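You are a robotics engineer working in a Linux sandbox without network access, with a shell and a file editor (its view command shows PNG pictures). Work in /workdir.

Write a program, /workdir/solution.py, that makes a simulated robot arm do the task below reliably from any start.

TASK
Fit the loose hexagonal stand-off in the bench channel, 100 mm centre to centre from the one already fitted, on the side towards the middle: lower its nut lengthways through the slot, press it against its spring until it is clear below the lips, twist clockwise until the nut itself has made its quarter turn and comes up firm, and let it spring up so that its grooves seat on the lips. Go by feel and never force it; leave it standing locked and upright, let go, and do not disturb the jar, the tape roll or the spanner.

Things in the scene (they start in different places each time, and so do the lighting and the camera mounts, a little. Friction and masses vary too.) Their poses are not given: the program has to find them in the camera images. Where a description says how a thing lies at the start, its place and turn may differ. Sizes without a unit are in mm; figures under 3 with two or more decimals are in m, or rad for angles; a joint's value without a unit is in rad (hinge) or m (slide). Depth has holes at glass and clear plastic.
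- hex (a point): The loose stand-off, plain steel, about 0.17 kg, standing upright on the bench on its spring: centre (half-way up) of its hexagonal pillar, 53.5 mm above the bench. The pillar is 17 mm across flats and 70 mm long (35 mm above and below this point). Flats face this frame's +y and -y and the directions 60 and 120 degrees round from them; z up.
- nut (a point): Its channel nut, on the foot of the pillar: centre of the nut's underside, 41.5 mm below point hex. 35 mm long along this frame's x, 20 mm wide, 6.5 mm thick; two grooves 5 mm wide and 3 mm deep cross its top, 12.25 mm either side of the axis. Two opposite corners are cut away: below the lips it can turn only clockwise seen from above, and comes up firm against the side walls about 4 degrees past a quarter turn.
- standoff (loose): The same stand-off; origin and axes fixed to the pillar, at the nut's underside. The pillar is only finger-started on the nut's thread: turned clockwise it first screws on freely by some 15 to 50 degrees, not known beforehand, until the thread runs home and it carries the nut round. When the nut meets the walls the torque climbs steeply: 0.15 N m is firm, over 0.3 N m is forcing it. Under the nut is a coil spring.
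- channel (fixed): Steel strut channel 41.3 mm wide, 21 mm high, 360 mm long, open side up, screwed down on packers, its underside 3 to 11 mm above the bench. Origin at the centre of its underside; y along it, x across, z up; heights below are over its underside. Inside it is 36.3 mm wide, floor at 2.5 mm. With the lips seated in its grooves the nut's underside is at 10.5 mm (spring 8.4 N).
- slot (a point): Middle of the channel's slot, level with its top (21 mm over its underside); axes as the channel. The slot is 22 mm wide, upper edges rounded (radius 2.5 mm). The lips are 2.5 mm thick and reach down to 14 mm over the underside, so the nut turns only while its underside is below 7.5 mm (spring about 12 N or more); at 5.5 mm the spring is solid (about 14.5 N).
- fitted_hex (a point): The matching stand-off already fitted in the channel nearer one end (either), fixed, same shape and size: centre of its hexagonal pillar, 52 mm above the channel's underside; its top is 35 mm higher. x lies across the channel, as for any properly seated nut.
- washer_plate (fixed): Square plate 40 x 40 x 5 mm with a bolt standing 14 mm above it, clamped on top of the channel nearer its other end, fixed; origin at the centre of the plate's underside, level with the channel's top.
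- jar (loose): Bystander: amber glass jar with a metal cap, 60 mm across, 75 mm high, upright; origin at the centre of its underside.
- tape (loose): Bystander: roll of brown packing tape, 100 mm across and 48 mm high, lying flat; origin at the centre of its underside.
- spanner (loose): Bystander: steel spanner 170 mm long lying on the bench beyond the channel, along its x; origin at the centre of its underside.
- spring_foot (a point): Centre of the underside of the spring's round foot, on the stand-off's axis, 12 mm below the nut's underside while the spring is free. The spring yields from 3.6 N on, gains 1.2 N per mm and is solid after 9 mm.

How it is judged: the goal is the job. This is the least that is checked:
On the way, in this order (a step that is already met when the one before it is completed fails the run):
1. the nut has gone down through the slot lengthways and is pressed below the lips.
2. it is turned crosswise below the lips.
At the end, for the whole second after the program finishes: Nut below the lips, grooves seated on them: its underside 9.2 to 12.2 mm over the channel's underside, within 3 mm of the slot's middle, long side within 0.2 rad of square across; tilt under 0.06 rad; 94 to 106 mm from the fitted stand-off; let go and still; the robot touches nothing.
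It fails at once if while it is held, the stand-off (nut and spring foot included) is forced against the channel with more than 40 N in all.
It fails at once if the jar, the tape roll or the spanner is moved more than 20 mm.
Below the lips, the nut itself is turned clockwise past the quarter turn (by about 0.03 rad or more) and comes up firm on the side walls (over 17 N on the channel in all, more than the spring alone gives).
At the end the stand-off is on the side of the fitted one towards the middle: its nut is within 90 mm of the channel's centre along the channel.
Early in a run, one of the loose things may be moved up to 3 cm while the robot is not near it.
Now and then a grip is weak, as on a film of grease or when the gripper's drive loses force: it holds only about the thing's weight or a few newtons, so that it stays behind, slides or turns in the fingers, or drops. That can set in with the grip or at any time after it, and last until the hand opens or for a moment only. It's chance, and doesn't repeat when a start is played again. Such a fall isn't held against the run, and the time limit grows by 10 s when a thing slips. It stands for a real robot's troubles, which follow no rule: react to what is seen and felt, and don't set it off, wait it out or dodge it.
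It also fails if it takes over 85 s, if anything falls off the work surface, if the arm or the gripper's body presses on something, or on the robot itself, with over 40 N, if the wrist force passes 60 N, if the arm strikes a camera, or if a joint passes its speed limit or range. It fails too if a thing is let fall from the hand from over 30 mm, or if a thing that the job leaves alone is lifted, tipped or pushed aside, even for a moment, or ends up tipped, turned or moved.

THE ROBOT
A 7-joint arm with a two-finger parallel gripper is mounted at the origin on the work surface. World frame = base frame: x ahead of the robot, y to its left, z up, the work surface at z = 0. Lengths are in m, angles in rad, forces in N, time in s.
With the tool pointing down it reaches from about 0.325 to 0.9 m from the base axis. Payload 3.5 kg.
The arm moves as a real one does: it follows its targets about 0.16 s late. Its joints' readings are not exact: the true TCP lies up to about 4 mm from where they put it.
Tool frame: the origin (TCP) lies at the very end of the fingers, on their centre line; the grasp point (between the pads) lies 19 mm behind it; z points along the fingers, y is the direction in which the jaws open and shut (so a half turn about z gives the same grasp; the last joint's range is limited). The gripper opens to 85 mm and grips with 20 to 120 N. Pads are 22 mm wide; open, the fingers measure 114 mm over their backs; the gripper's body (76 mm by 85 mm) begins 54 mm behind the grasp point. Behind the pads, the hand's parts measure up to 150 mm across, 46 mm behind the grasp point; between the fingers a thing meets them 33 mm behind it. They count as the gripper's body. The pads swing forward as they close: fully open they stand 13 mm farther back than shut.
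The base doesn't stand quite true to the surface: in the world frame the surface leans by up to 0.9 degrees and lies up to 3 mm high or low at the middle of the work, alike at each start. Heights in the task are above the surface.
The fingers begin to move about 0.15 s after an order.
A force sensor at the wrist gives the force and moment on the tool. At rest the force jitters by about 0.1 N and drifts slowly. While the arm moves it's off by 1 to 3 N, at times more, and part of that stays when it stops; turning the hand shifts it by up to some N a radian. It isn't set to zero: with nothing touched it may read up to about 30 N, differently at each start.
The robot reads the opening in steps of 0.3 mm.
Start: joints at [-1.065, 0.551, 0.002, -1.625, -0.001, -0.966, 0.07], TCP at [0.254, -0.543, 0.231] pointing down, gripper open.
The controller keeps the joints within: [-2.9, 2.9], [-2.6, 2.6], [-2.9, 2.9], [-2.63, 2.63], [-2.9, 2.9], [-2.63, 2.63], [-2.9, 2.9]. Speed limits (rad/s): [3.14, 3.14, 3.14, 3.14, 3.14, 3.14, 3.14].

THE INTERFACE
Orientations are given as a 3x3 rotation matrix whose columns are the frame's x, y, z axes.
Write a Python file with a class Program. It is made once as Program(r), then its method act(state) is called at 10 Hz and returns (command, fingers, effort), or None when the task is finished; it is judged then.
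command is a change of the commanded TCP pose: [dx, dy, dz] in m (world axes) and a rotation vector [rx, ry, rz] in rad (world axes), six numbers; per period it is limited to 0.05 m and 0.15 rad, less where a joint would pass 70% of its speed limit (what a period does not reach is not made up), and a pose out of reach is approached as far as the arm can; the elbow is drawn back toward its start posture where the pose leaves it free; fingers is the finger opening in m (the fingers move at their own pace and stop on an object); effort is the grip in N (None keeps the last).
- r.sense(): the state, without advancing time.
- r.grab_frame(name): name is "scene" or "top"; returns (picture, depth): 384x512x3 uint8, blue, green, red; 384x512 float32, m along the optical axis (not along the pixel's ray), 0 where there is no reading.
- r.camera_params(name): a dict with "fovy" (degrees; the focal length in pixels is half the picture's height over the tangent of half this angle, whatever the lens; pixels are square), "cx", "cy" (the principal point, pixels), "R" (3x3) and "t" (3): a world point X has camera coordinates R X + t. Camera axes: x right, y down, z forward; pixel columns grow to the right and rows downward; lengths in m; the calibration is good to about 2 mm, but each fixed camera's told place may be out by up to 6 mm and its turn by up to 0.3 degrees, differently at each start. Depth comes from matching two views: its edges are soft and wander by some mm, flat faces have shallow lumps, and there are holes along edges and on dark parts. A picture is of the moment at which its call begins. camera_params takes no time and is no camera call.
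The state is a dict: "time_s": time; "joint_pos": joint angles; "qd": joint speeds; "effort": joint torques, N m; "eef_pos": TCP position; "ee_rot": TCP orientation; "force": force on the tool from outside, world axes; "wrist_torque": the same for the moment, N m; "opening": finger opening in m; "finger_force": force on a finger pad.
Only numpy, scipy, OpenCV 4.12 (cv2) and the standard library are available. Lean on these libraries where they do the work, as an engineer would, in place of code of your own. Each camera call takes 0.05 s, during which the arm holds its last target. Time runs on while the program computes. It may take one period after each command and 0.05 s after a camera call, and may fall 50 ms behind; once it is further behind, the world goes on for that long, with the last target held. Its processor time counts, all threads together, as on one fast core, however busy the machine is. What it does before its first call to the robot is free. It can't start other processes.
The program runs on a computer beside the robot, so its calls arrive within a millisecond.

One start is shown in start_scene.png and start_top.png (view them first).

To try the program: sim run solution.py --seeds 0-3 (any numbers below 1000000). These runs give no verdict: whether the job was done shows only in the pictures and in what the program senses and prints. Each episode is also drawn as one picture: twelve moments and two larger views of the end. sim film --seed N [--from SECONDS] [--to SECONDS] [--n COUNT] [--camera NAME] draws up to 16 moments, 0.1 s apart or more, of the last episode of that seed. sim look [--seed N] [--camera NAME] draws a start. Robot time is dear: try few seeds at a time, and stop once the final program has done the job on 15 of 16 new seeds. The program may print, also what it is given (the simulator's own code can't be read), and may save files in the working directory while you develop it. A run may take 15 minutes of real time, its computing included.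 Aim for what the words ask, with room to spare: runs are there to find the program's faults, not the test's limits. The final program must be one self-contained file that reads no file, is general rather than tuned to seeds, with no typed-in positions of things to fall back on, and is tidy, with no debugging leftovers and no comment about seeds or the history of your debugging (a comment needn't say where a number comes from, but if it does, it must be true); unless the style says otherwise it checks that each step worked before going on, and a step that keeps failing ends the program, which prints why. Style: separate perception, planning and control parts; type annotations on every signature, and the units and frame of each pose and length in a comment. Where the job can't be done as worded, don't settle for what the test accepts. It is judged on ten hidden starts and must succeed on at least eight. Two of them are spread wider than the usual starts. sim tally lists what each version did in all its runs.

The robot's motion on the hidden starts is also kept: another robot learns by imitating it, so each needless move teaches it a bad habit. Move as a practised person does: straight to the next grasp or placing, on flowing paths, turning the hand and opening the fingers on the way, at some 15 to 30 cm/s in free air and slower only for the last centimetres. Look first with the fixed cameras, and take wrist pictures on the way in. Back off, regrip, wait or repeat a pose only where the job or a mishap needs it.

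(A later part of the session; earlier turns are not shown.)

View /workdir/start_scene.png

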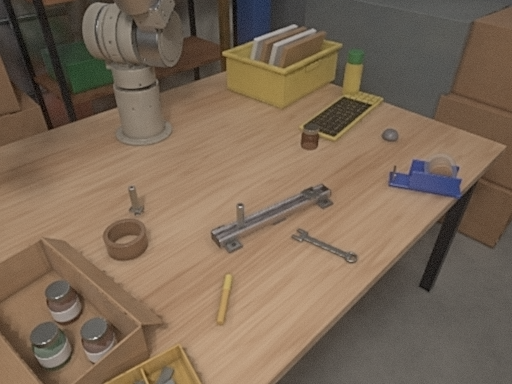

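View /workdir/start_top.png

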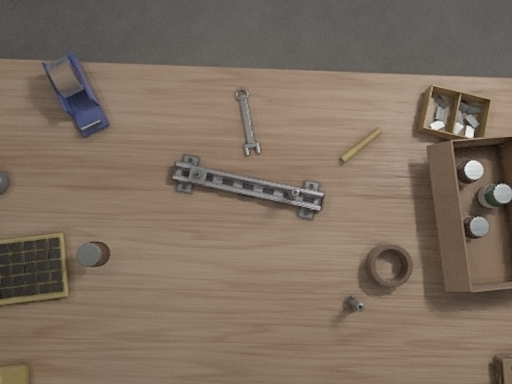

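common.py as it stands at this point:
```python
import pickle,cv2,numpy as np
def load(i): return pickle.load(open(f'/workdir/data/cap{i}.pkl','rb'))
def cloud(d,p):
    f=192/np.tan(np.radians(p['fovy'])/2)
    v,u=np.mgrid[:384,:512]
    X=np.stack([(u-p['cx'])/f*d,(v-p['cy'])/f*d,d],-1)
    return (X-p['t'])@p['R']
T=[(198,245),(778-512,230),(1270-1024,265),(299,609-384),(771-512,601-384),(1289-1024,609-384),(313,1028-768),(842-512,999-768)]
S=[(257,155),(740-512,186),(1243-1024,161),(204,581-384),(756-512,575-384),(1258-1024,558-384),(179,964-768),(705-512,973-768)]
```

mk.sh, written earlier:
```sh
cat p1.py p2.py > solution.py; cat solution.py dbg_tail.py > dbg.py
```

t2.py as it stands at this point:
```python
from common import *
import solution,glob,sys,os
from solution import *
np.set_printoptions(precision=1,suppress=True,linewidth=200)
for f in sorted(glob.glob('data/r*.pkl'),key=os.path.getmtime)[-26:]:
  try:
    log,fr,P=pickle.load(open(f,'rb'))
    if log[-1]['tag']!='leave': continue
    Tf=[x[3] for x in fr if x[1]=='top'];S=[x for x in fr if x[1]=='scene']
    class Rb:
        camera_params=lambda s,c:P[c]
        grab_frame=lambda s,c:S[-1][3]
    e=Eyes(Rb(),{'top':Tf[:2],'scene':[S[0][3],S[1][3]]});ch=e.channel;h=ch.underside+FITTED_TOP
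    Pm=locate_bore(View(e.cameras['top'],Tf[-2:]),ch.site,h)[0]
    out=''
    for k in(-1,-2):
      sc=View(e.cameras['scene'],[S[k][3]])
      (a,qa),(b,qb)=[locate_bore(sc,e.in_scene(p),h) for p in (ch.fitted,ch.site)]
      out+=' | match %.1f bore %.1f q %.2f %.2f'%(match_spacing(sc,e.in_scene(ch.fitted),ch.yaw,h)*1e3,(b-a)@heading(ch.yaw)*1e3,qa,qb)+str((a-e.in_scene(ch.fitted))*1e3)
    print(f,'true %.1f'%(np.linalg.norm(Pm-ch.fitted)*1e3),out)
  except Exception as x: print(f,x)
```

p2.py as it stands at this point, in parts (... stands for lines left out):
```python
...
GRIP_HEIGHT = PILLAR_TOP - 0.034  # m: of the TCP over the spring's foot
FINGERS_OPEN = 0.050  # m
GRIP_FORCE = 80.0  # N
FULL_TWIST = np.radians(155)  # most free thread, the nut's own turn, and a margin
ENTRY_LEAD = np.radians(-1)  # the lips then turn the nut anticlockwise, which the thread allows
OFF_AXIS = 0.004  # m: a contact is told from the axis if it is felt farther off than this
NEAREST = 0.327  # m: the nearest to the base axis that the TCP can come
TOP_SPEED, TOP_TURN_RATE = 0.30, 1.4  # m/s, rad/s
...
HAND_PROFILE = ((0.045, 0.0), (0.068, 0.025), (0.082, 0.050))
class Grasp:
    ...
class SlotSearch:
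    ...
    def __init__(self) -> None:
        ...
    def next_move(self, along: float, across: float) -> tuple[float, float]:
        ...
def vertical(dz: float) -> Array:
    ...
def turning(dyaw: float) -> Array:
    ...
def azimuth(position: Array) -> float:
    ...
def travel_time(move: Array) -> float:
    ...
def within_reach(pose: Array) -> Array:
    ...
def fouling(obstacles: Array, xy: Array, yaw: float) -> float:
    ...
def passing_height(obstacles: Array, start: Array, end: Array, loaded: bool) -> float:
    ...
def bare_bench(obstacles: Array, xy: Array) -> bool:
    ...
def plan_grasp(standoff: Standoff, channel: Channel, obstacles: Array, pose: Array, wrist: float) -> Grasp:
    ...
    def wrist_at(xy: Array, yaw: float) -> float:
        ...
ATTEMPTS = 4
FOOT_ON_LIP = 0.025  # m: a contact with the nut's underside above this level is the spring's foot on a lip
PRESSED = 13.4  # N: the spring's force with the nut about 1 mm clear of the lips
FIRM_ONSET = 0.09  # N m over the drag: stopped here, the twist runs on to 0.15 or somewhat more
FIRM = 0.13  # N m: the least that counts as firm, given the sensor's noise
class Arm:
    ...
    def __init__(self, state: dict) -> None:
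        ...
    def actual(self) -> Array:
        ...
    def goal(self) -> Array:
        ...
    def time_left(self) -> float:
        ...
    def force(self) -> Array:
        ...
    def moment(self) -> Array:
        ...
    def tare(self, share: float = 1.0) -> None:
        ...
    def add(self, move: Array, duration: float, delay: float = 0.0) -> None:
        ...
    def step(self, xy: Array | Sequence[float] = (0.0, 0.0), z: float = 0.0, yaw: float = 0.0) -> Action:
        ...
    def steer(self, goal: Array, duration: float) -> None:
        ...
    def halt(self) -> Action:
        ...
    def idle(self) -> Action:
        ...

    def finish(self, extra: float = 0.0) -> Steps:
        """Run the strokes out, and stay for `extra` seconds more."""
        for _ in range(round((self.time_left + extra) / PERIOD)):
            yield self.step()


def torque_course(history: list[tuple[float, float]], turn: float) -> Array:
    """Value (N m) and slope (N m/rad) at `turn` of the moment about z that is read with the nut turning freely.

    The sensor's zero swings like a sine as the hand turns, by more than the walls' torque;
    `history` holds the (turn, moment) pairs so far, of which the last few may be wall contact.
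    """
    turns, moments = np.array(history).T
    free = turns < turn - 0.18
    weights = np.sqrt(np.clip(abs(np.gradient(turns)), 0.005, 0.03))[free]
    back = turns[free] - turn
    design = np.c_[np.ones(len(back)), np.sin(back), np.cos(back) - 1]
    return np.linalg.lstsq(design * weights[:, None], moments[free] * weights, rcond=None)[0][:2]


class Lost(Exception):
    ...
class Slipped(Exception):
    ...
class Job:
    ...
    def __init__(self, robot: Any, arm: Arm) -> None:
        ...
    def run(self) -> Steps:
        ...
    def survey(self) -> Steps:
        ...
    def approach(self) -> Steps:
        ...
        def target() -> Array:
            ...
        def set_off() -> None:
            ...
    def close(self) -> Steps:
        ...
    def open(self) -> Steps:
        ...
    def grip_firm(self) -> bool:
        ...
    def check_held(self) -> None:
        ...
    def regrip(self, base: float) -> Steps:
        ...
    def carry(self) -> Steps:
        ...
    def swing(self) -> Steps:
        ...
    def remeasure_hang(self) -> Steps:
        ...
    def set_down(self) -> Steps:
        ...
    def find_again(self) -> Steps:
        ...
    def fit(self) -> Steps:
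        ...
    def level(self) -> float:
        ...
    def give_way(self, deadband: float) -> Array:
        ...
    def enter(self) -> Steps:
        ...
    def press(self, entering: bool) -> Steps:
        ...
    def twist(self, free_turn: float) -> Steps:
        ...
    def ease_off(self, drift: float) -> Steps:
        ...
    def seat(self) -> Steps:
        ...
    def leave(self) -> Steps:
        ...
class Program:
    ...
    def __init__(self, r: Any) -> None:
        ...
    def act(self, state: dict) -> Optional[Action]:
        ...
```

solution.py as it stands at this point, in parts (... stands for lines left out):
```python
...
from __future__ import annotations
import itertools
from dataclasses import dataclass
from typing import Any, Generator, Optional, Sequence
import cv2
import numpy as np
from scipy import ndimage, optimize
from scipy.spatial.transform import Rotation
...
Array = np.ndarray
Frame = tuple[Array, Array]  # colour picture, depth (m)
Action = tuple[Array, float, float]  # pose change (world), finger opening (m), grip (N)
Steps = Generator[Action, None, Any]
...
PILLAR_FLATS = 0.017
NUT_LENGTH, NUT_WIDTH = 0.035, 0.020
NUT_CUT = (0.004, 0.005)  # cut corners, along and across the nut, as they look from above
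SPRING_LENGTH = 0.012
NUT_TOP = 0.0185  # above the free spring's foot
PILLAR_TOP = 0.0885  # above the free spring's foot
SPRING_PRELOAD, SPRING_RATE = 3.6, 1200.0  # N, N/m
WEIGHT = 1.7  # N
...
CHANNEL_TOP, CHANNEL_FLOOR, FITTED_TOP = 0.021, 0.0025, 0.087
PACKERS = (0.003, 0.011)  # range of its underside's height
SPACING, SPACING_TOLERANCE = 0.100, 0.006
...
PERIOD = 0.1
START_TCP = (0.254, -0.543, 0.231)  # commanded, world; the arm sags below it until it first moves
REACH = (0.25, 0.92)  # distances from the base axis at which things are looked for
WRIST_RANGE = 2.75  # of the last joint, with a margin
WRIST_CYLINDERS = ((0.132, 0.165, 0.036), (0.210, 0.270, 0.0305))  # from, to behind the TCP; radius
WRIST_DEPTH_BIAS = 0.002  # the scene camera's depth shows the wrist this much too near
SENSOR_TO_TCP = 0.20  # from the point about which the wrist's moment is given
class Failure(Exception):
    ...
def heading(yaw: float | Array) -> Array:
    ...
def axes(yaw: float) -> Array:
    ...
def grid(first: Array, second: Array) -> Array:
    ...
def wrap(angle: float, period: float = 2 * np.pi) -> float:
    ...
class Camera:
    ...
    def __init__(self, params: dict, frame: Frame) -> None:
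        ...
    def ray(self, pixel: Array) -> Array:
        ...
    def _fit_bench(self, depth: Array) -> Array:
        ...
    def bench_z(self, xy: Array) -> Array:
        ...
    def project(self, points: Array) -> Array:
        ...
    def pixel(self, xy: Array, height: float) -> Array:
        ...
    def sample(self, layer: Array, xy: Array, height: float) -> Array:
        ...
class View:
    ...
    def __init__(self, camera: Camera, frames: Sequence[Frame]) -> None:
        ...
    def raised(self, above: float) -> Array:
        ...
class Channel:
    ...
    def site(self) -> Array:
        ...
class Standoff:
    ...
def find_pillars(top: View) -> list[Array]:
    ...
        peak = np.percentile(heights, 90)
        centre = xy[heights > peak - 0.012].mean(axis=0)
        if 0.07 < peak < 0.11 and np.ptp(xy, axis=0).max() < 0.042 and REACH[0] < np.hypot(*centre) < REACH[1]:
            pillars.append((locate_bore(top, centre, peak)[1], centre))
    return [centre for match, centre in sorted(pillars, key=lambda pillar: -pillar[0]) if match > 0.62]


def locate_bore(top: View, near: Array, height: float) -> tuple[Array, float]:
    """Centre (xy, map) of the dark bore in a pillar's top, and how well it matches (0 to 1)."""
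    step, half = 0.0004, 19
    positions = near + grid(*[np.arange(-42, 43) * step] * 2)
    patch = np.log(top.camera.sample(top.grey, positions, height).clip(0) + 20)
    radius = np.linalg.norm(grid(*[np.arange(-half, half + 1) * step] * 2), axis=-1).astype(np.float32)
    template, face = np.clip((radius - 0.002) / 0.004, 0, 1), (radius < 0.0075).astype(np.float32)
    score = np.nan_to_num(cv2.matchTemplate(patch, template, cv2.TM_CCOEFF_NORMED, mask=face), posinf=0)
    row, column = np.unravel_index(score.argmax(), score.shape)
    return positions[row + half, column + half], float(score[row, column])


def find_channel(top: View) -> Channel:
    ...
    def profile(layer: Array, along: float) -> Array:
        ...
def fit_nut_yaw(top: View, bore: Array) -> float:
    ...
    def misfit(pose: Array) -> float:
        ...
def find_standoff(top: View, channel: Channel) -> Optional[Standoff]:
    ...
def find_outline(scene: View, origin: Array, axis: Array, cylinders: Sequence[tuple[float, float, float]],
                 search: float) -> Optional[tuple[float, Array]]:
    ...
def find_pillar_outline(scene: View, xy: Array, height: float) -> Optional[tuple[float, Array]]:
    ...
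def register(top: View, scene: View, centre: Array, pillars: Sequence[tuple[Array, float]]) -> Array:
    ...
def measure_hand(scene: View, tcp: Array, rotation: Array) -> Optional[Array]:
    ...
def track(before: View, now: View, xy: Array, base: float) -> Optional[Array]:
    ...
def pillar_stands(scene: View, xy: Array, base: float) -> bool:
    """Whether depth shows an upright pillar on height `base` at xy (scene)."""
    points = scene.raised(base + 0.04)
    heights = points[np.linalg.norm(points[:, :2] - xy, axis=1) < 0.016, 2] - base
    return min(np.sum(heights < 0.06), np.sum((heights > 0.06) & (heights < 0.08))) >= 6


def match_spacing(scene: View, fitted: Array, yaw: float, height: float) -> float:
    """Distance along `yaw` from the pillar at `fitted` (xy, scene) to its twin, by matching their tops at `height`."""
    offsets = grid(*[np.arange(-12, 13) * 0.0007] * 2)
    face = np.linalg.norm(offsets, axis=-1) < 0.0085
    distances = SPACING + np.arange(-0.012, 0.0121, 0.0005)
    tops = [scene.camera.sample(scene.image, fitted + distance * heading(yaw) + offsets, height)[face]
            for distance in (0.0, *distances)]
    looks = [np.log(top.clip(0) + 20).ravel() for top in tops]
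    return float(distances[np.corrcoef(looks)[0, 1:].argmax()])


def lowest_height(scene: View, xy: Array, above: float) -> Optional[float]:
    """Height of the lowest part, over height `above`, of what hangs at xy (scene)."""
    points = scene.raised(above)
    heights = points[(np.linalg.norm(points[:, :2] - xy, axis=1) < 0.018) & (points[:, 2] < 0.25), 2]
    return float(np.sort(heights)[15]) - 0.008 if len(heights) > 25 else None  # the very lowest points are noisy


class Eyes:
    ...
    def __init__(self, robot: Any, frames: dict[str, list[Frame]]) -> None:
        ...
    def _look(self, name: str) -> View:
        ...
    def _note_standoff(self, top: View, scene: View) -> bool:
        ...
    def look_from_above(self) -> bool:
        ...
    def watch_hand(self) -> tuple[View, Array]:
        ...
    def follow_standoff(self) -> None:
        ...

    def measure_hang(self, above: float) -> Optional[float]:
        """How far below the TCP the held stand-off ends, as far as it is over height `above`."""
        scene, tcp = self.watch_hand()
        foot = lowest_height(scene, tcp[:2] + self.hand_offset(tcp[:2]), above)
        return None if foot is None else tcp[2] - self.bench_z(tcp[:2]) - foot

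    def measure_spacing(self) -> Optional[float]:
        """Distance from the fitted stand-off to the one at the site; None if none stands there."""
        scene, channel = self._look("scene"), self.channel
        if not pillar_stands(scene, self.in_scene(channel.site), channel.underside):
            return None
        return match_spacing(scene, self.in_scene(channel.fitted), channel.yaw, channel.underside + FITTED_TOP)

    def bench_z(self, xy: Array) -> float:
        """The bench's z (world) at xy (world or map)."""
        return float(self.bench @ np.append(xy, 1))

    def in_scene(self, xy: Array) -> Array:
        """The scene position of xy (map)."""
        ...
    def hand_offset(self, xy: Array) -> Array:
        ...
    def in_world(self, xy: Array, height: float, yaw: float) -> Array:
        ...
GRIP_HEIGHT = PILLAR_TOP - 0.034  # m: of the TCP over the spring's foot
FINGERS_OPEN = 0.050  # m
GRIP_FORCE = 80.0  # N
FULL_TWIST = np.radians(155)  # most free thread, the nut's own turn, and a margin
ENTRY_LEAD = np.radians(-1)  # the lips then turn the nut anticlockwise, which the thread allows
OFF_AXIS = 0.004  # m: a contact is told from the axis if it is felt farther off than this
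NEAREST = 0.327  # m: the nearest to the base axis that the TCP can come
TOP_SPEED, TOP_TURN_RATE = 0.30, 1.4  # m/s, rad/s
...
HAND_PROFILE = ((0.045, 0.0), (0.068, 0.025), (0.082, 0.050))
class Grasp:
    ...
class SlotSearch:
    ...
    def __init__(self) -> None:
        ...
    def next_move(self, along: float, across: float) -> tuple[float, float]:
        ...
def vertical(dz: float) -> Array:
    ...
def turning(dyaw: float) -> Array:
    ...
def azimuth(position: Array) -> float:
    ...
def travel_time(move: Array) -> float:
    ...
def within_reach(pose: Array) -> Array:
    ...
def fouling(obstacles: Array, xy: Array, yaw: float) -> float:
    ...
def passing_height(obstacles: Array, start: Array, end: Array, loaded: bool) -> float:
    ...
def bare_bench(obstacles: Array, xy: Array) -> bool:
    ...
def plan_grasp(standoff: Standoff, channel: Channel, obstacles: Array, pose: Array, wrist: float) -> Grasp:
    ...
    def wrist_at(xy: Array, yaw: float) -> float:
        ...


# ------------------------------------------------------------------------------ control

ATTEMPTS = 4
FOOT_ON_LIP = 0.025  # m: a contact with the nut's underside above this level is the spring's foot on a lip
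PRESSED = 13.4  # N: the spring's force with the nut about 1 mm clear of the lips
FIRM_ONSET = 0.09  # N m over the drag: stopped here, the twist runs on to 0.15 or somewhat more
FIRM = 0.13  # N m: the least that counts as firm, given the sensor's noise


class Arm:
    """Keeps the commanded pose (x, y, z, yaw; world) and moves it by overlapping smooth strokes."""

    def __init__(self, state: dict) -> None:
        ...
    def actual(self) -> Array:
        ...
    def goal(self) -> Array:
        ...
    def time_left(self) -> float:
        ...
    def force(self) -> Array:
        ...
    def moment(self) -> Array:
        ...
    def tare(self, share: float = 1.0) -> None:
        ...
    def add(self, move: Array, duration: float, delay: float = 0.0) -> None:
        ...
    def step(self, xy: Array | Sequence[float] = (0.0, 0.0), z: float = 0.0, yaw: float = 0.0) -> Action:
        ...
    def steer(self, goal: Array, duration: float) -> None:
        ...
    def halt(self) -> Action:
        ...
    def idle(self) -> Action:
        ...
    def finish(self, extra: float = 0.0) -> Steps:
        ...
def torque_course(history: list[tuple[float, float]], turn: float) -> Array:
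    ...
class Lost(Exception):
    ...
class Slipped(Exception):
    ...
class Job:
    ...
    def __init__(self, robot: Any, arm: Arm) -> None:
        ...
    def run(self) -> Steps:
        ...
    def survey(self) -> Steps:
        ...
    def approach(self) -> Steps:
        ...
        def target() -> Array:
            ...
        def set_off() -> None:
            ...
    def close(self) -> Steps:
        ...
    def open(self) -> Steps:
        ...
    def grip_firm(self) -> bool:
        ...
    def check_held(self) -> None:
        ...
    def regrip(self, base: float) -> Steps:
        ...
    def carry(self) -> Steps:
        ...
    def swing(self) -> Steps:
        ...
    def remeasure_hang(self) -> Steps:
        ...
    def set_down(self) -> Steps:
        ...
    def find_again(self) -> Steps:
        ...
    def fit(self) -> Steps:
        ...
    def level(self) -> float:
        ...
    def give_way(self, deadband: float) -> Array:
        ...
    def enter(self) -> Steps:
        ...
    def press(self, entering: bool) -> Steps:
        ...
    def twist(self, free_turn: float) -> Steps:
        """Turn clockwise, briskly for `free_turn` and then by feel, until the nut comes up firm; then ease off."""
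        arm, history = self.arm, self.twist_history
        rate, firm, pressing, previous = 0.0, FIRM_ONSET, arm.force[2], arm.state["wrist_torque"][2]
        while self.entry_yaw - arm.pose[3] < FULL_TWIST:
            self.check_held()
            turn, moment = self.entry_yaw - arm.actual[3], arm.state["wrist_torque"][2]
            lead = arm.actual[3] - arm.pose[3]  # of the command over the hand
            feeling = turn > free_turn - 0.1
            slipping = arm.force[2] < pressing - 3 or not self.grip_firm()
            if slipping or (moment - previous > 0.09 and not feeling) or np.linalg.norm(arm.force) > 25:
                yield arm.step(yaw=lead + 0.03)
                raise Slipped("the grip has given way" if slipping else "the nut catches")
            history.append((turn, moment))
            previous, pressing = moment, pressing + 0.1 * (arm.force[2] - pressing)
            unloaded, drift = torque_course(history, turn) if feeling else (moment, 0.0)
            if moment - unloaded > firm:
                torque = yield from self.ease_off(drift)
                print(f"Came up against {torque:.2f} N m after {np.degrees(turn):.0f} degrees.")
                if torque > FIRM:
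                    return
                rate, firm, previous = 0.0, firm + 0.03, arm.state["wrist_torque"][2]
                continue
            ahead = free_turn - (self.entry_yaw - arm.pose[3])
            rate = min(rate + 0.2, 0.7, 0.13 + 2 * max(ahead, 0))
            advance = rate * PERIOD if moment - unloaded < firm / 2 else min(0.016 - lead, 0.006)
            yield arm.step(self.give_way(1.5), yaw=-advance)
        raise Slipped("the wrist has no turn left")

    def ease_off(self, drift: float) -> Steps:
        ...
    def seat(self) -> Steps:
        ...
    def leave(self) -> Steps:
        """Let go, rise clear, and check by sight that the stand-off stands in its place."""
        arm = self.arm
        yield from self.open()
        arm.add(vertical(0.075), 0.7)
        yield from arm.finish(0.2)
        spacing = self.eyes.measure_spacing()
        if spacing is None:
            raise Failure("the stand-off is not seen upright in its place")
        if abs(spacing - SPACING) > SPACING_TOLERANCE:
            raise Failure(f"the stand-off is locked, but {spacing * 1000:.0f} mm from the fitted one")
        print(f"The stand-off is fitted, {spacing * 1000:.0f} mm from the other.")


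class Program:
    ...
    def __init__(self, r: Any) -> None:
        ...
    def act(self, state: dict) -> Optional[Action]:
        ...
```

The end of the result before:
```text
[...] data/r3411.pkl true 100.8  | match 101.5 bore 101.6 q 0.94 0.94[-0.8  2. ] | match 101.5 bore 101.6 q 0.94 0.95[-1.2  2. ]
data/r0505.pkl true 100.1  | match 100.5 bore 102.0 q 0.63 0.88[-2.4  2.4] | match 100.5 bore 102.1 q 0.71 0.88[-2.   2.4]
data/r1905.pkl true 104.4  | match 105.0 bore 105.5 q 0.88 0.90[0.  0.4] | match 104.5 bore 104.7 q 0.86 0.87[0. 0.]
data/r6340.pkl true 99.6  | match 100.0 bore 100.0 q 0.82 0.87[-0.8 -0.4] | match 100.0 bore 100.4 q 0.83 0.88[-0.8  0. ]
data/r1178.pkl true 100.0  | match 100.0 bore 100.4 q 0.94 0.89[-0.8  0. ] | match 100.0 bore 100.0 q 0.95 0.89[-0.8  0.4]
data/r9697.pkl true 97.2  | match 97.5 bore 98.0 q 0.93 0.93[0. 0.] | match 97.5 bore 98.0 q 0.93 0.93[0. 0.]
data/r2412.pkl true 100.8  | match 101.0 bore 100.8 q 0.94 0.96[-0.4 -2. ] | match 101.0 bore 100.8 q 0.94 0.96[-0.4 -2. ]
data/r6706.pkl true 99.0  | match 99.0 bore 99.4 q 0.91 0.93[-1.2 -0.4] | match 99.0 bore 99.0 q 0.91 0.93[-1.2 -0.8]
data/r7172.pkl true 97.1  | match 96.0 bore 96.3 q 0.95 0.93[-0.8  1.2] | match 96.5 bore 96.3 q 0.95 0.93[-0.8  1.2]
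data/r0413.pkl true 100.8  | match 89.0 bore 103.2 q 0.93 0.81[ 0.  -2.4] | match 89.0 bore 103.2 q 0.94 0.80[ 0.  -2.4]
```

```bash
cd /workdir && cat > e9.py <<'E'
from ed import *
between('p1.py','def match_spacing(','def lowest_height(','')
between('p1.py','    def measure_spacing(','    def bench_z(self, xy: Array) -> float','''    def inspect_site(self) -> tuple[bool, Optional[float]]:
        """Whether a pillar stands at the site, and its distance from the fitted one if both bores show clearly."""
        scene, channel = self._look("scene"), self.channel
        (fitted, first), (placed, second) = (locate_bore(scene, self.in_scene(xy), channel.underside + FITTED_TOP)
                                             for xy in (channel.fitted, channel.site))
        spacing = float((placed - fitted) @ heading(channel.yaw)) if min(first, second) > 0.7 else None
        return pillar_stands(scene, self.in_scene(channel.site), channel.underside), spacing

''')
sub('p1.py',('''def locate_bore(top: View, near: Array, height: float) -> tuple[Array, float]:
    """Centre (xy, map) of the''','''def locate_bore(view: View, near: Array, height: float) -> tuple[Array, float]:
    """Centre (xy, map or scene) of the'''),('np.log(top.camera.sample(top.grey, positions, height)','np.log(view.camera.sample(view.grey, positions, height)'))
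sub('p2.py',('''        spacing = self.eyes.measure_spacing()
        if spacing is None:
            raise Failure("the stand-off is not seen upright in its place")
        if abs(spacing - SPACING) > SPACING_TOLERANCE:
            raise Failure(f"the stand-off is locked, but {spacing * 1000:.0f} mm from the fitted one")
        print(f"The stand-off is fitted, {spacing * 1000:.0f} mm from the other.")
''','''        upright, spacing = self.eyes.inspect_site()
        if not upright:
            raise Failure("the stand-off is not seen upright in its place")
        if spacing is None:
            print("The stand-off is fitted; the picture is too unclear to confirm its spacing.")
        elif abs(spacing - SPACING) > SPACING_TOLERANCE:
            raise Failure(f"the stand-off is locked, but {spacing * 1000:.0f} mm from the fitted one")
        else:
            print(f"The stand-off is fitted, {spacing * 1000:.0f} mm from the other.")
'''),('FIRM_ONSET = 0.09 ','FIRM_ONSET = 0.105 '),('FIRM = 0.13 ','FIRM = 0.14 '))
E
cat ed.py; python3 e9.py && sh mk.sh && grep -n -A12 "def inspect_site" solution.py; grep -n "^FIRM\|match_spacing\|def lowest_h" solution.py; awk 'length>120' solution.py; sim run solution.py --seeds 108-111
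```

```text
def sub(f,*pairs):
    s=open(f).read()
    for a,b in pairs:
        assert s.count(a)==1,(s.count(a),a)
        s=s.replace(a,b)
    open(f,'w').write(s)
def between(f,a,b,new):
    s=open(f).read();i=s.index(a);j=s.index(b,i);open(f,'w').write(s[:i]+new+s[j:])
470:    def inspect_site(self) -> tuple[bool, Optional[float]]:
471-        """Whether a pillar stands at the site, and its distance from the fitted one if both bores show clearly."""
472-        scene, channel = self._look("scene"), self.channel
473-        (fitted, first), (placed, second) = (locate_bore(scene, self.in_scene(xy), channel.underside + FITTED_TOP)
474-                                             for xy in (channel.fitted, channel.site))
475-        spacing = float((placed - fitted) @ heading(channel.yaw)) if min(first, second) > 0.7 else None
476-        return pillar_stands(scene, self.in_scene(channel.site), channel.underside), spacing
477-
478-    def bench_z(self, xy: Array) -> float:
479-        """The bench's z (world) at xy (world or map)."""
480-        return float(self.bench @ np.append(xy, 1))
481-
482-    def in_scene(self, xy: Array) -> Array:
402:def lowest_height(scene: View, xy: Array, above: float) -> Optional[float]:
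611:FIRM_ONSET = 0.105  # N m over the drag: stopped here, the twist runs on to 0.15 or somewhat more
612:FIRM = 0.14  # N m: the least that counts as firm, given the sensor's noise
seed 108: ran (20.86 s, 0.26 s of it while the program computed)
  peaks (forces smoothed over 0.04 s; joint_speed as a share of its limit): {'wrist_N': 13.43, 'joint_speed': 0.2}
  printed:
    Came up against 0.18 N m after 110 degrees.
    The nut rose 4.9 mm.
    The stand-off is fitted, 104 mm from the other.
seed 109: ran (20.76 s, 0.46 s of it while the program computed)
  peaks (forces smoothed over 0.04 s; joint_speed as a share of its limit): {'wrist_N': 13.29, 'joint_speed': 0.22}
  printed:
    Came up against 0.18 N m after 113 degrees.
    The nut rose 4.8 mm.
    The stand-off is fitted, 100 mm from the other.
seed 110: ran (21.49 s, 0.29 s of it while the program computed)
  peaks (forces smoothed over 0.04 s; joint_speed as a share of its limit): {'wrist_N': 13.05, 'joint_speed': 0.2}
  printed:
    Came up against 0.25 N m after 119 degrees.
    The nut rose 4.7 mm.
    The stand-off is fitted, 102 mm from the other.
seed 111: ran (25.37 s, 0.27 s of it while the program computed)
  peaks (forces smoothed over 0.04 s; joint_speed as a share of its limit): {'wrist_N': 13.28, 'joint_speed': 0.28}
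  printed:
    Came up against 0.20 N m after 140 degrees.
    The nut rose 4.3 mm.
    The stand-off is fitted, 100 mm from the other.
seed 108 drawn, picture: /workdir/pics/film_48_108.png
seed 109 drawn, picture: /workdir/pics/film_48_109.png
seed 110 drawn, picture: /workdir/pics/film_48_110.png
seed 111 drawn, picture: /workdir/pics/film_48_111.png
4 run
```

```bash
cd /workdir && sim run dbg.py --seeds 110 2>&1 | tail -12; n=$(ls -t data | head -1 | cut -c2-5); cat plot.py; python3 - <<E
from common import *
import solution
from solution import *
log,fr,P=pickle.load(open('data/r$n.pkl','rb'))
L=[l for l in log if l['tag'] in('twist','ease_off')]
y=np.unwrap([np.arctan2(l['ee_rot'][1,0],l['ee_rot'][0,0]) for l in L]);c=np.unwrap([l['cp'][3] for l in L])
for l,a,b in list(zip(L,y,c))[-26:]: print(l['tag'],'%.1f turn %.2f lead %.4f Mz %.3f'%(l['time_s'],np.degrees(y[0]-a),wrap(a-b),l['wrist_torque'][2]),(l['force']-l['f0']).round(1))
E
```

View /workdir/pics/film_48_110.png

```text
seed 110: ran (23.31 s, 0.16 s of it while the program computed)
  peaks (forces smoothed over 0.04 s; joint_speed as a share of its limit): {'wrist_N': 13.22, 'joint_speed': 0.2}
  printed:
    Came up against 0.28 N m after 118 degrees.
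    The nut rose 4.9 mm.
    The stand-off is fitted, 102 mm from the other.
    t end 20.1
    RESULT spacing/across [100.4   0.8] q 0.90 pillar-tcp(pad,jaw),jawdir: pressed [-0.3 -1.1] [ 0.48 -0.87] seated [-0.5 -2.2] [-1.   -0.07]
    log 0802 q7 -0.29..1.63 ff 78 hangs [2, 1, 0, -2, -2] pressed [(7.7, 13.7)]
seed 110 drawn, picture: /workdir/pics/film_49_110.png
1 run
import sys,pickle,cv2,numpy as np
o=[]
for n in sys.argv[1:]:
    log,fr,P=pickle.load(open(f'data/r{n}.pkl','rb'))
    L=[l for l in log if l['tag'] in('twist','seat','leave','ease_off','release')]
    im=np.full((300,480,3),255,np.uint8)
    if L:
        y=np.unwrap([np.arctan2(l['ee_rot'][1,0],l['ee_rot'][0,0]) for l in L]);t=np.degrees(y[0]-y);T=np.array([l['wrist_torque'][2] for l in L]);T-=T.mean()
        F=np.array([l['force']-l['f0'] for l in L])
        for k in range(-4,5):cv2.line(im,(0,150+k*35),(480,150+k*35),(220,)*3)
        for k in range(6):cv2.line(im,(k*90,0),(k*90,300),(220,)*3)
        for v,c in((150-T*350,(0,0,0)),(290-F[:,2]*7,(255,0,0)),(255-F[:,0]*7,(0,0,255)),(255-F[:,1]*7,(0,160,0))):cv2.polylines(im,[np.c_[t*3,v].astype(np.int32)],False,c,1,cv2.LINE_AA)
    cv2.putText(im,n,(5,15),0,.5,(0,0,0));o.append(im)
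while len(o)%4:o.append(o[0]*0)
cv2.imwrite('pics/p.png',np.vstack([np.hstack(o[i:i+4]) for i in range(0,len(o),4)]))
twist 14.5 turn 107.97 lead 0.0206 Mz 0.020 [-2.3 -2.  14.4]
twist 14.6 turn 108.71 lead 0.0207 Mz 0.042 [-2.  -1.9 14.2]
twist 14.7 turn 109.46 lead 0.0205 Mz 0.012 [-2.1 -1.5 14.4]
twist 14.8 turn 110.20 lead 0.0206 Mz 0.032 [-2.2 -1.6 14.2]
twist 14.9 turn 110.96 lead 0.0204 Mz 0.007 [-2.5 -1.6 14.2]
twist 15.0 turn 111.69 lead 0.0206 Mz 0.036 [-2.5 -1.4 14.1]
twist 15.1 turn 112.41 lead 0.0210 Mz 0.077 [-2.5 -1.5 14.3]
twist 15.2 turn 113.14 lead 0.0214 Mz 0.113 [-2.2 -1.3 14.2]
twist 15.3 turn 113.88 lead 0.0215 Mz 0.128 [-2.8 -1.5 14.5]
twist 15.4 turn 114.61 lead 0.0217 Mz 0.138 [-2.6 -1.5 14.2]
twist 15.5 turn 115.22 lead 0.0054 Mz 0.148 [-2.5 -1.3 14.9]
twist 15.6 turn 115.42 lead 0.0079 Mz 0.152 [-2.3 -1.1 14.5]
twist 15.7 turn 115.66 lead 0.0097 Mz 0.147 [-2.  -1.3 14.1]
twist 15.8 turn 115.95 lead 0.0107 Mz 0.167 [-2.1 -1.1 13.9]
twist 15.9 turn 116.28 lead 0.0102 Mz 0.144 [-2.2 -0.6 14. ]
twist 16.0 turn 116.61 lead 0.0103 Mz 0.139 [-2.2 -0.9 14.1]
twist 16.1 turn 116.92 lead 0.0105 Mz 0.160 [-2.1 -0.8 14.1]
twist 16.2 turn 117.26 lead 0.0101 Mz 0.127 [-1.9 -0.8 14.4]
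twist 16.3 turn 117.62 lead 0.0169 Mz 0.175 [-2.1 -0.8 14.2]
twist 16.4 turn 118.08 lead 0.0079 Mz 0.174 [-2.  -0.7 14.4]
ease_off 16.5 turn 118.33 lead 0.0095 Mz 0.190 [-2.  -0.7 14.6]
ease_off 16.6 turn 118.55 lead 0.0057 Mz 0.231 [-2.1 -1.  14.3]
ease_off 16.7 turn 118.54 lead -0.0122 Mz 0.216 [-1.9 -0.8 14.8]
ease_off 16.8 turn 117.96 lead -0.0358 Mz 0.108 [-1.7 -0.7 15. ]
ease_off 16.9 turn 116.79 lead -0.0336 Mz -0.046 [-1.8 -1.1 14.3]
ease_off 17.0 turn 115.73 lead -0.0151 Mz -0.057 [-1.6 -0.6 13.6]
```

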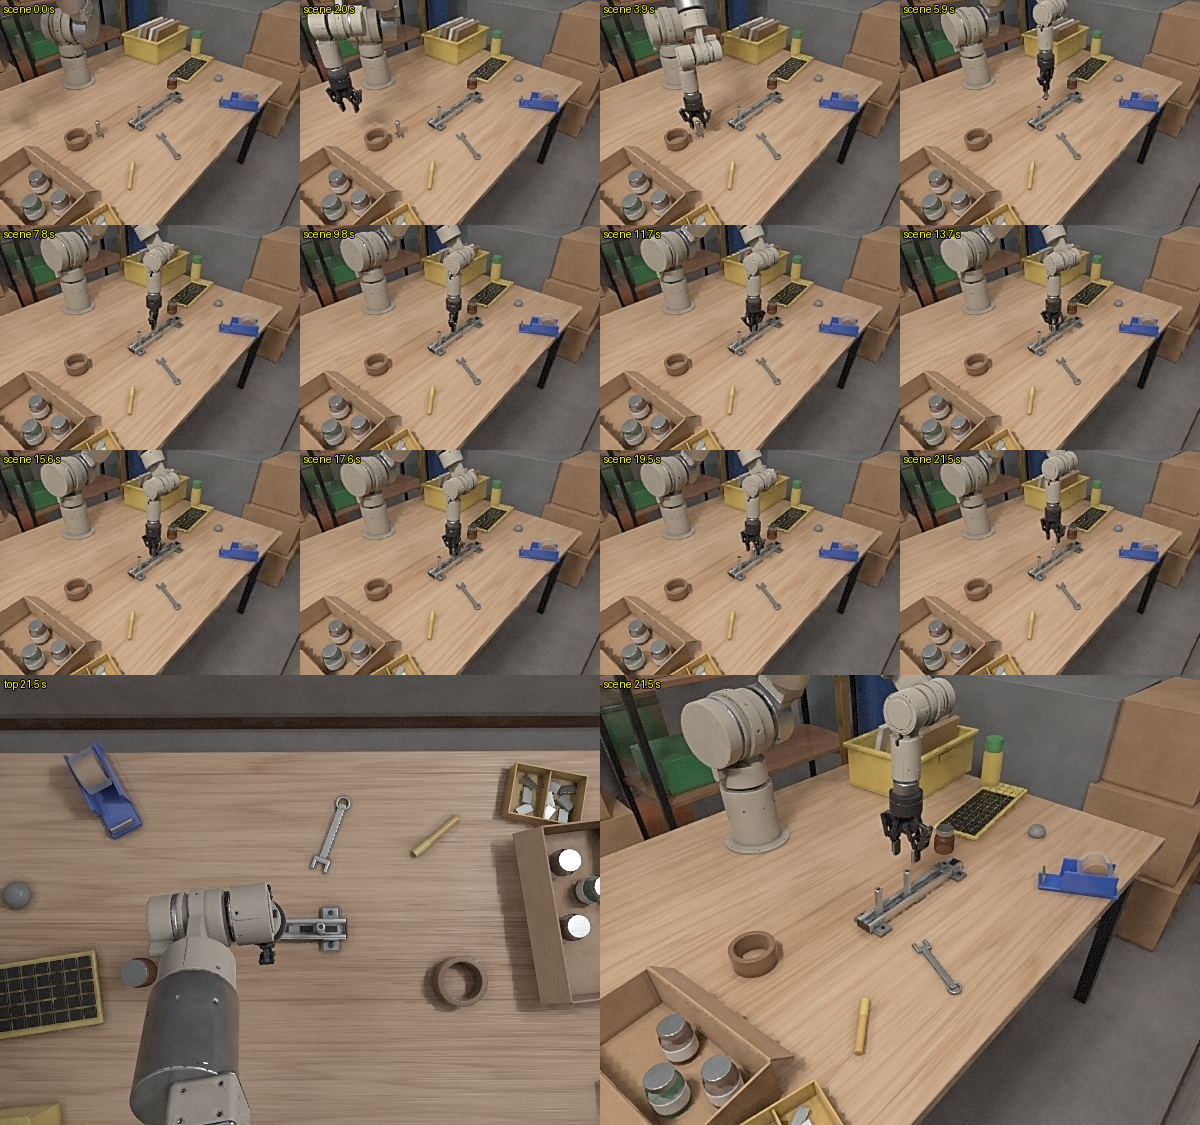

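```bash
cd /workdir && cat > q.py <<'E'
from common import *
import solution,glob,os
from solution import *
o=[]
for f in sorted(glob.glob('data/r*.pkl'),key=os.path.getmtime)[-17:]:
    log,fr,P=pickle.load(open(f,'rb'))
    L=[l for l in log if l['tag'] in('twist','ease_off')]
    if not L: continue
    y=np.unwrap([np.arctan2(l['ee_rot'][1,0],l['ee_rot'][0,0]) for l in L]);t=y[0]-y;T=np.array([l['wrist_torque'][2] for l in L])
    H=[];B=[]
    for l,a,m in zip(L,t,T):
        if l['tag']=='twist':
            H.append((a,m))
            if a>1.6: B.append((a,torque_course(H,a)[0]))
    im=np.full((300,480,3),255,np.uint8);m=T.mean()
    for k in range(-4,5):cv2.line(im,(0,150+k*40),(480,150+k*40),(220,)*3)
    cv2.polylines(im,[np.c_[np.degrees(t)*3,150-(T-m)*400].astype(np.int32)],False,(0,0,0),1,cv2.LINE_AA)
    if B: B=np.array(B);cv2.polylines(im,[np.c_[np.degrees(B[:,0])*3,150-(B[:,1]-m)*400].astype(np.int32)],False,(0,0,255),1,cv2.LINE_AA)
    cv2.putText(im,f,(5,15),0,.5,(0,0,0));o.append(im)
o=o[-16:]
while len(o)%4:o.append(o[0]*0)
cv2.imwrite('pics/p.png',np.vstack([np.hstack(o[i:i+4]) for i in range(0,len(o),4)]))
E
python3 q.py
```

View /workdir/pics/p.png

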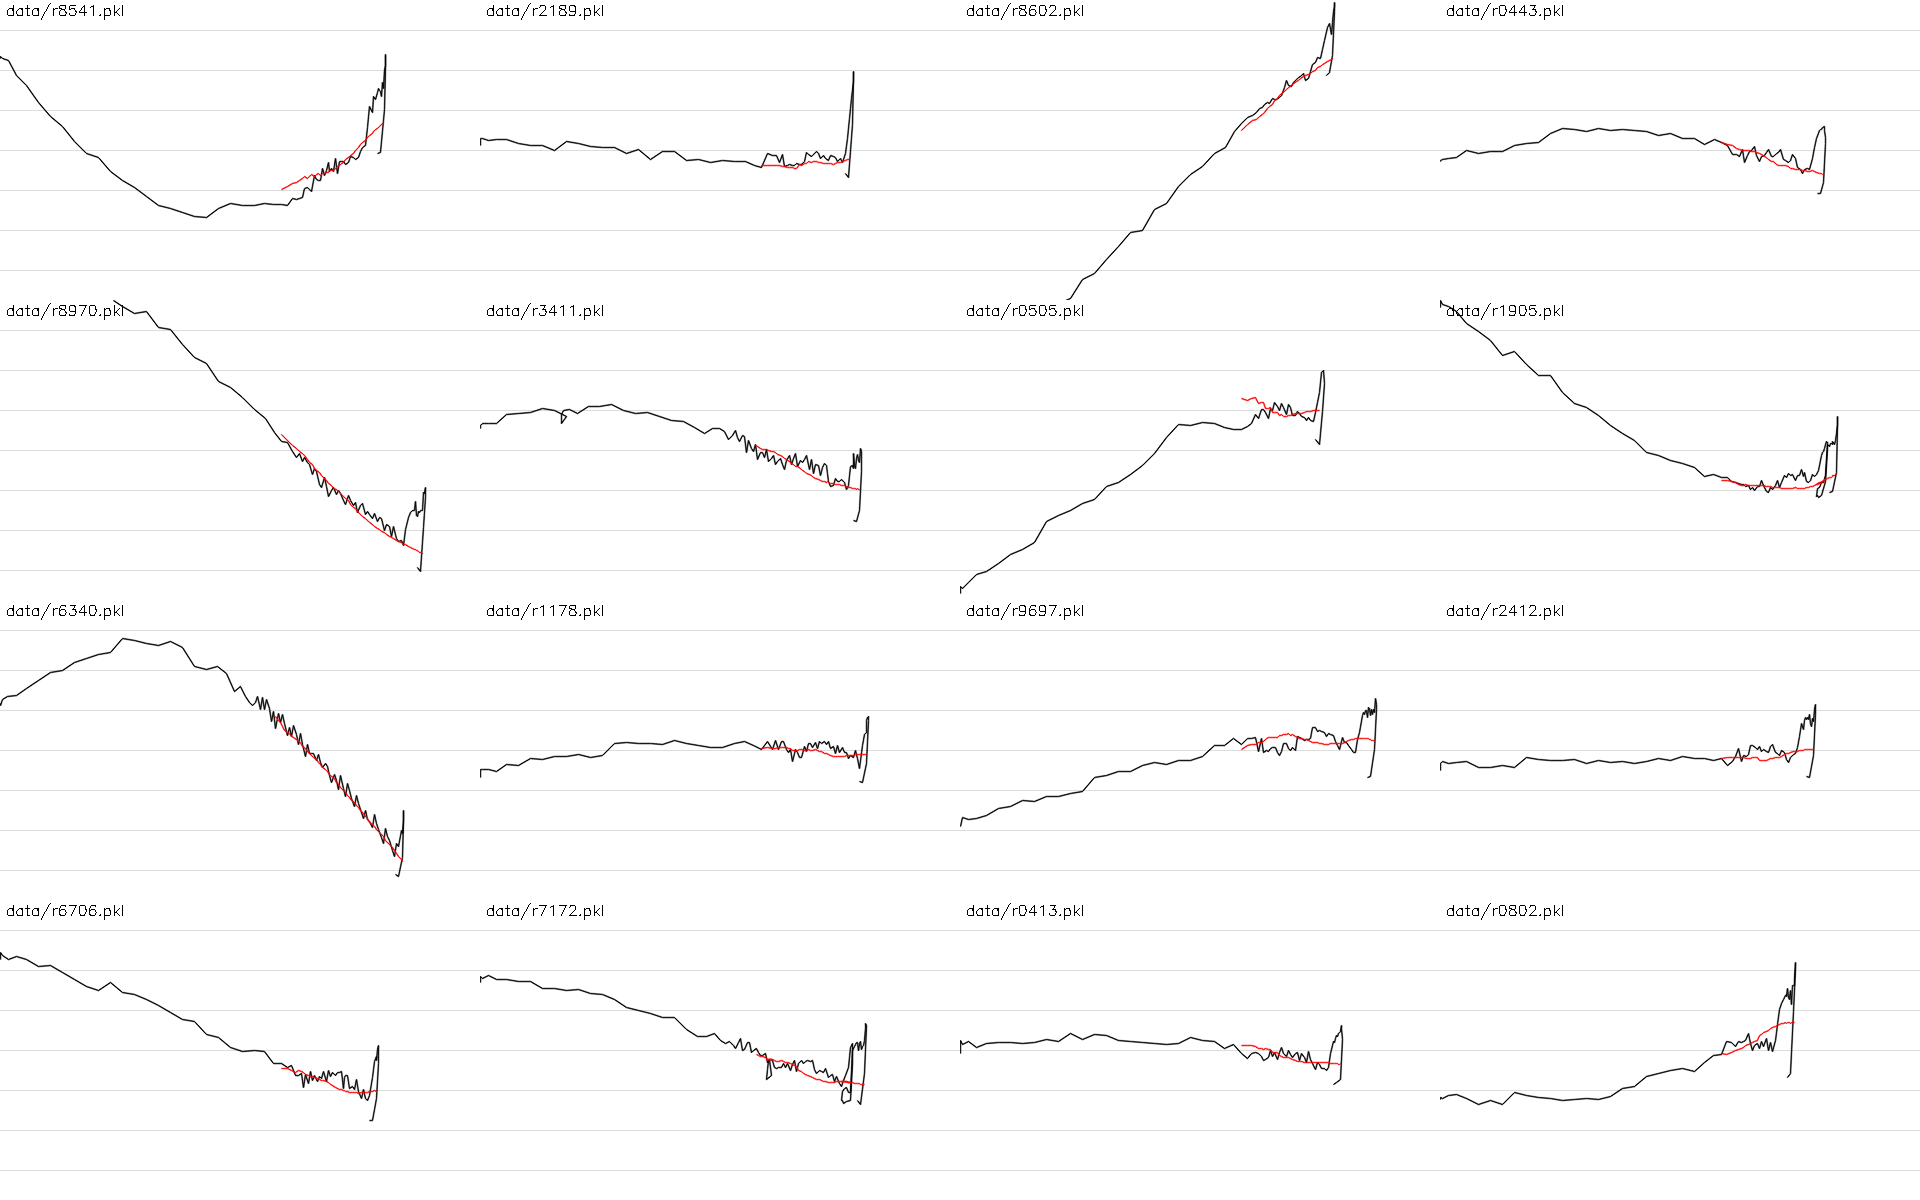

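```bash
cd /workdir && cat > e10.py <<'E'
from ed import *
sub('p2.py',('''    weights = np.sqrt(np.clip(abs(np.gradient(turns)), 0.005, 0.03))[free]
    back = turns[free] - turn
    design = np.c_[np.ones(len(back)), np.sin(back), np.cos(back) - 1]
    return np.linalg.lstsq(design * weights[:, None], moments[free] * weights, rcond=None)[0][:2]
''','''    weights = np.sqrt(np.clip(abs(np.gradient(turns)), 0.005, 0.03)) * free
    design = np.c_[np.ones(len(turns)), np.sin(turns - turn), np.cos(turns - turn) - 1]
    fit = np.linalg.lstsq(design * weights[:, None], moments * weights, rcond=None)[0]
    lowest = ndimage.uniform_filter1d(moments - design @ fit, 5)[~free].min()  # contact only raises the reading
    return fit[0] + min(lowest + 0.01, 0.0), fit[1]
'''),('turn: float) -> Array:\n    """Value (N m)','turn: float) -> tuple[float, float]:\n    """Value (N m)'),('FIRM_ONSET = 0.105 ','FIRM_ONSET = 0.10 '))
E
python3 e10.py && sh mk.sh && python3 q.py
```

View /workdir/pics/p.png

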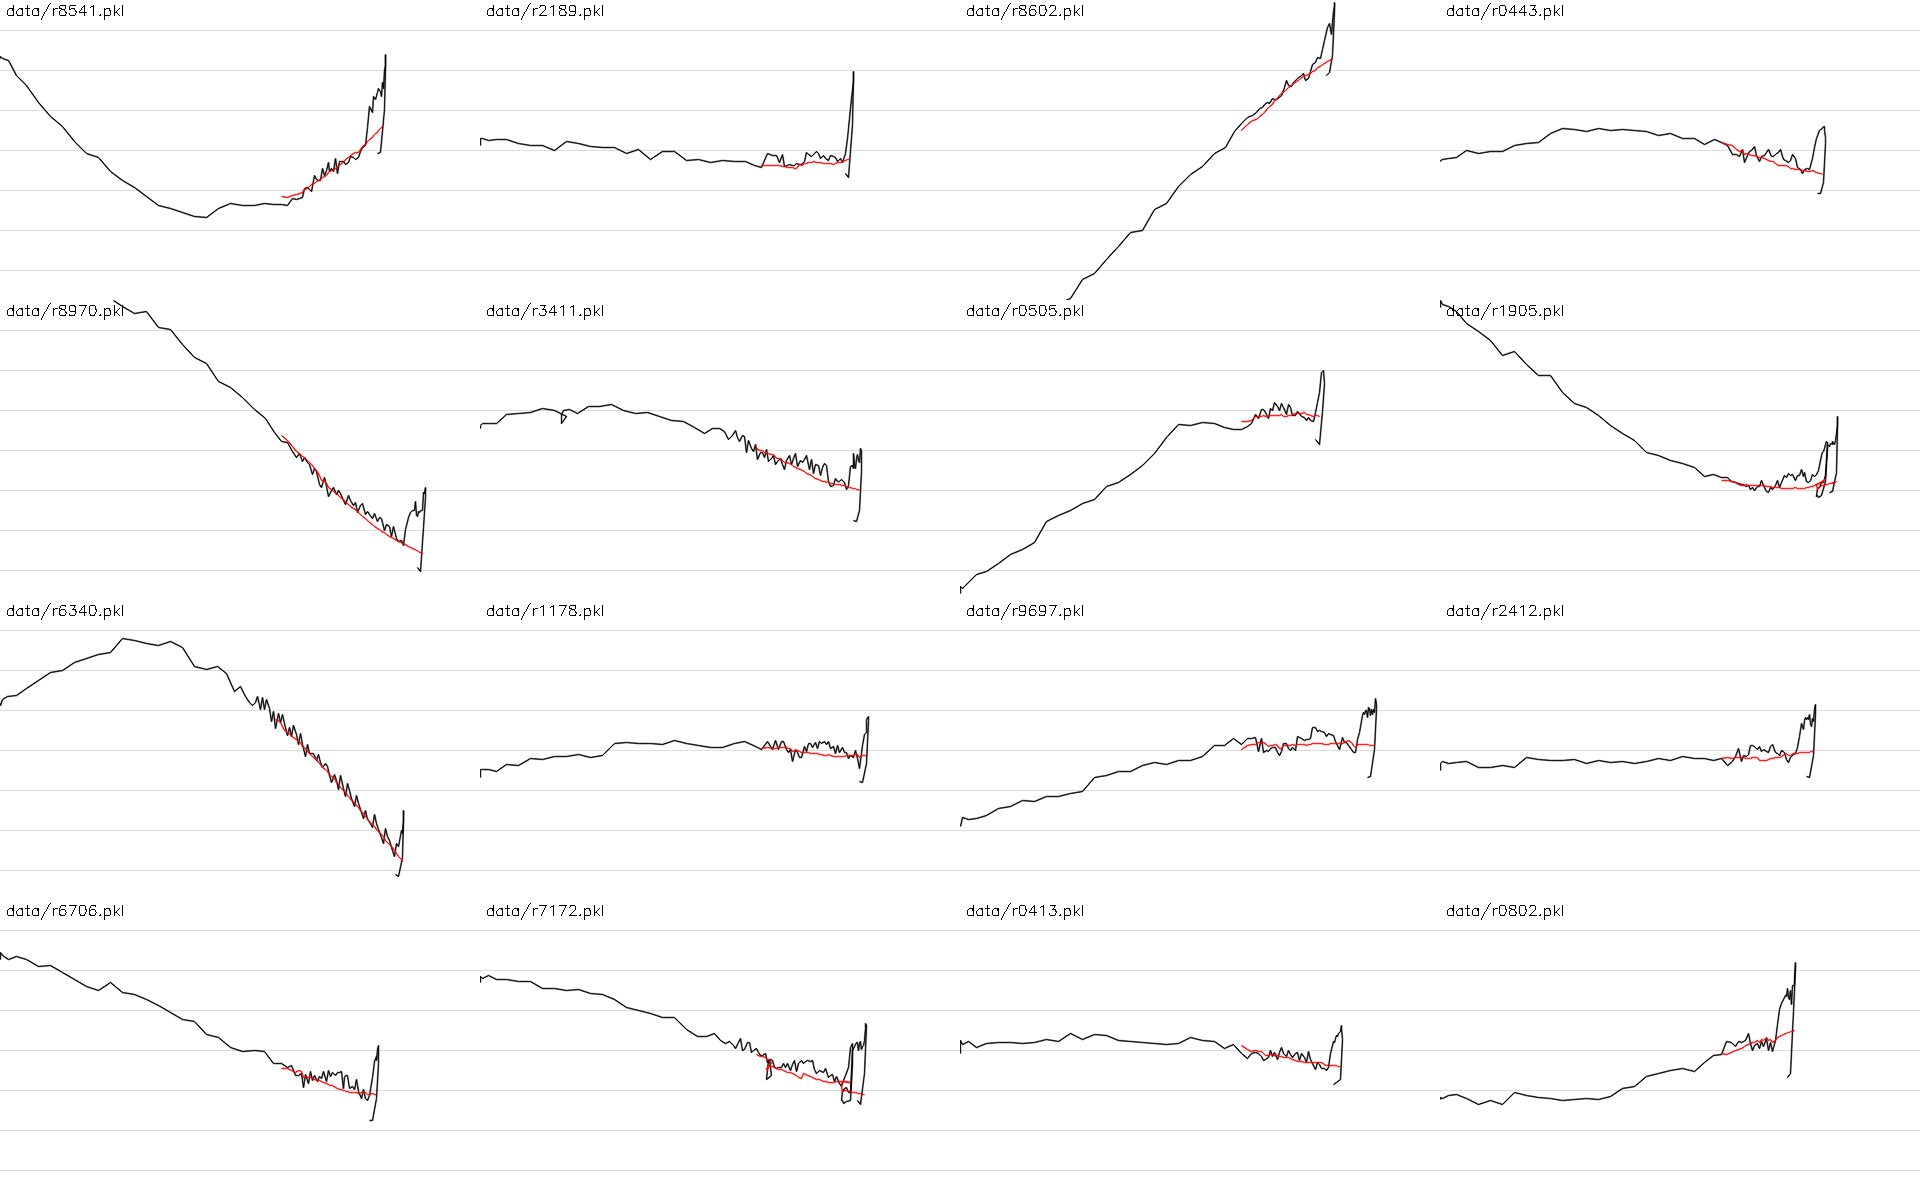

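```bash
cd /workdir && sed -i 's/firm + 0.03, arm/firm + 0.04, arm/' p2.py && sh mk.sh && awk 'length>120' solution.py; md5sum solution.py; sim run solution.py --seeds 110 | grep -v drawn;  sim run solution.py --seeds 200-203 | grep -v drawn
```

```text
9c074aac77696e8bedb7ba9b22cd5330  solution.py
seed 110: ran (21.08 s, 0.18 s of it while the program computed)
  peaks (forces smoothed over 0.04 s; joint_speed as a share of its limit): {'wrist_N': 12.97, 'joint_speed': 0.2}
  printed:
    Came up against 0.19 N m after 117 degrees.
    The nut rose 4.6 mm.
    The stand-off is fitted, 102 mm from the other.
1 run
seed 200: ran (23.99 s, 0.19 s of it while the program computed)
  peaks (forces smoothed over 0.04 s; joint_speed as a share of its limit): {'wrist_N': 12.92, 'joint_speed': 0.24}
  printed:
    Came up against 0.18 N m after 136 degrees.
    The nut rose 5.0 mm.
    The stand-off is fitted; the picture is too unclear to confirm its spacing.
seed 201: ran (21.35 s, 0.15 s of it while the program computed)
  peaks (forces smoothed over 0.04 s; joint_speed as a share of its limit): {'wrist_N': 13.06, 'joint_speed': 0.2}
  printed:
    Came up against 0.13 N m after 106 degrees.
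    Came up against 0.22 N m after 110 degrees.
    The nut rose 4.7 mm.
    The stand-off is fitted, 100 mm from the other.
seed 202: ran (22.34 s, 0.34 s of it while the program computed)
  peaks (forces smoothed over 0.04 s; joint_speed as a share of its limit): {'wrist_N': 12.93, 'joint_speed': 0.26}
  printed:
    Came up against 0.17 N m after 124 degrees.
    The nut rose 4.5 mm.
    The stand-off is fitted; the picture is too unclear to confirm its spacing.
seed 203: ran (21.47 s, 0.47 s of it while the program computed)
  peaks (forces smoothed over 0.04 s; joint_speed as a share of its limit): {'wrist_N': 13.52, 'joint_speed': 0.21}
  printed:
    Came up against 0.15 N m after 106 degrees.
    The nut rose 5.0 mm.
    The stand-off is fitted, 100 mm from the other.
4 run
```

```bash
cd /workdir && sim run solution.py --seeds 204-209 | grep -v drawn; ls pics | grep -E "_20[02].png"
```

```text
seed 204: ran (22.09 s, 0.39 s of it while the program computed)
  peaks (forces smoothed over 0.04 s; joint_speed as a share of its limit): {'wrist_N': 12.7, 'joint_speed': 0.21}
  printed:
    Came up against 0.16 N m after 121 degrees.
    The nut rose 4.6 mm.
    The stand-off is fitted, 100 mm from the other.
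seed 205: ran (21.31 s, 0.41 s of it while the program computed)
  peaks (forces smoothed over 0.04 s; joint_speed as a share of its limit): {'wrist_N': 13.31, 'joint_speed': 0.32}
  printed:
    Came up against 0.15 N m after 113 degrees.
    The nut rose 5.1 mm.
    The stand-off is fitted, 100 mm from the other.
seed 206: ran (9.41 s, 0.21 s of it while the program computed)
  peaks (forces smoothed over 0.04 s; joint_speed as a share of its limit): {'wrist_N': 2.04, 'joint_speed': 0.19}
  printed:
    Starting over: the pillar is not between the pads.
    Stopped: the stand-off is no longer standing.
seed 207: ran (25.46 s, 0.56 s of it while the program computed)
  peaks (forces smoothed over 0.04 s; joint_speed as a share of its limit): {'wrist_N': 13.24, 'joint_speed': 0.4}
  printed:
    Came up against 0.19 N m after 129 degrees.
    The nut rose 4.6 mm.
    The stand-off is fitted, 99 mm from the other.
seed 208: ran (24.57 s, 0.33 s of it while the program computed)
  peaks (forces smoothed over 0.04 s; joint_speed as a share of its limit): {'wrist_N': 12.59, 'joint_speed': 0.21}
  printed:
    Came up against 0.15 N m after 138 degrees.
    The nut rose 4.6 mm.
    The stand-off is fitted, 103 mm from the other.
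seed 209: ran (21.71 s, 0.31 s of it while the program computed)
  peaks (forces smoothed over 0.04 s; joint_speed as a share of its limit): {'wrist_N': 12.32, 'joint_speed': 0.28}
  printed:
    Came up against 0.16 N m after 121 degrees.
    The nut rose 4.3 mm.
    The stand-off is fitted, 99 mm from the other.
6 run
film_54_200.png
film_54_202.png
```

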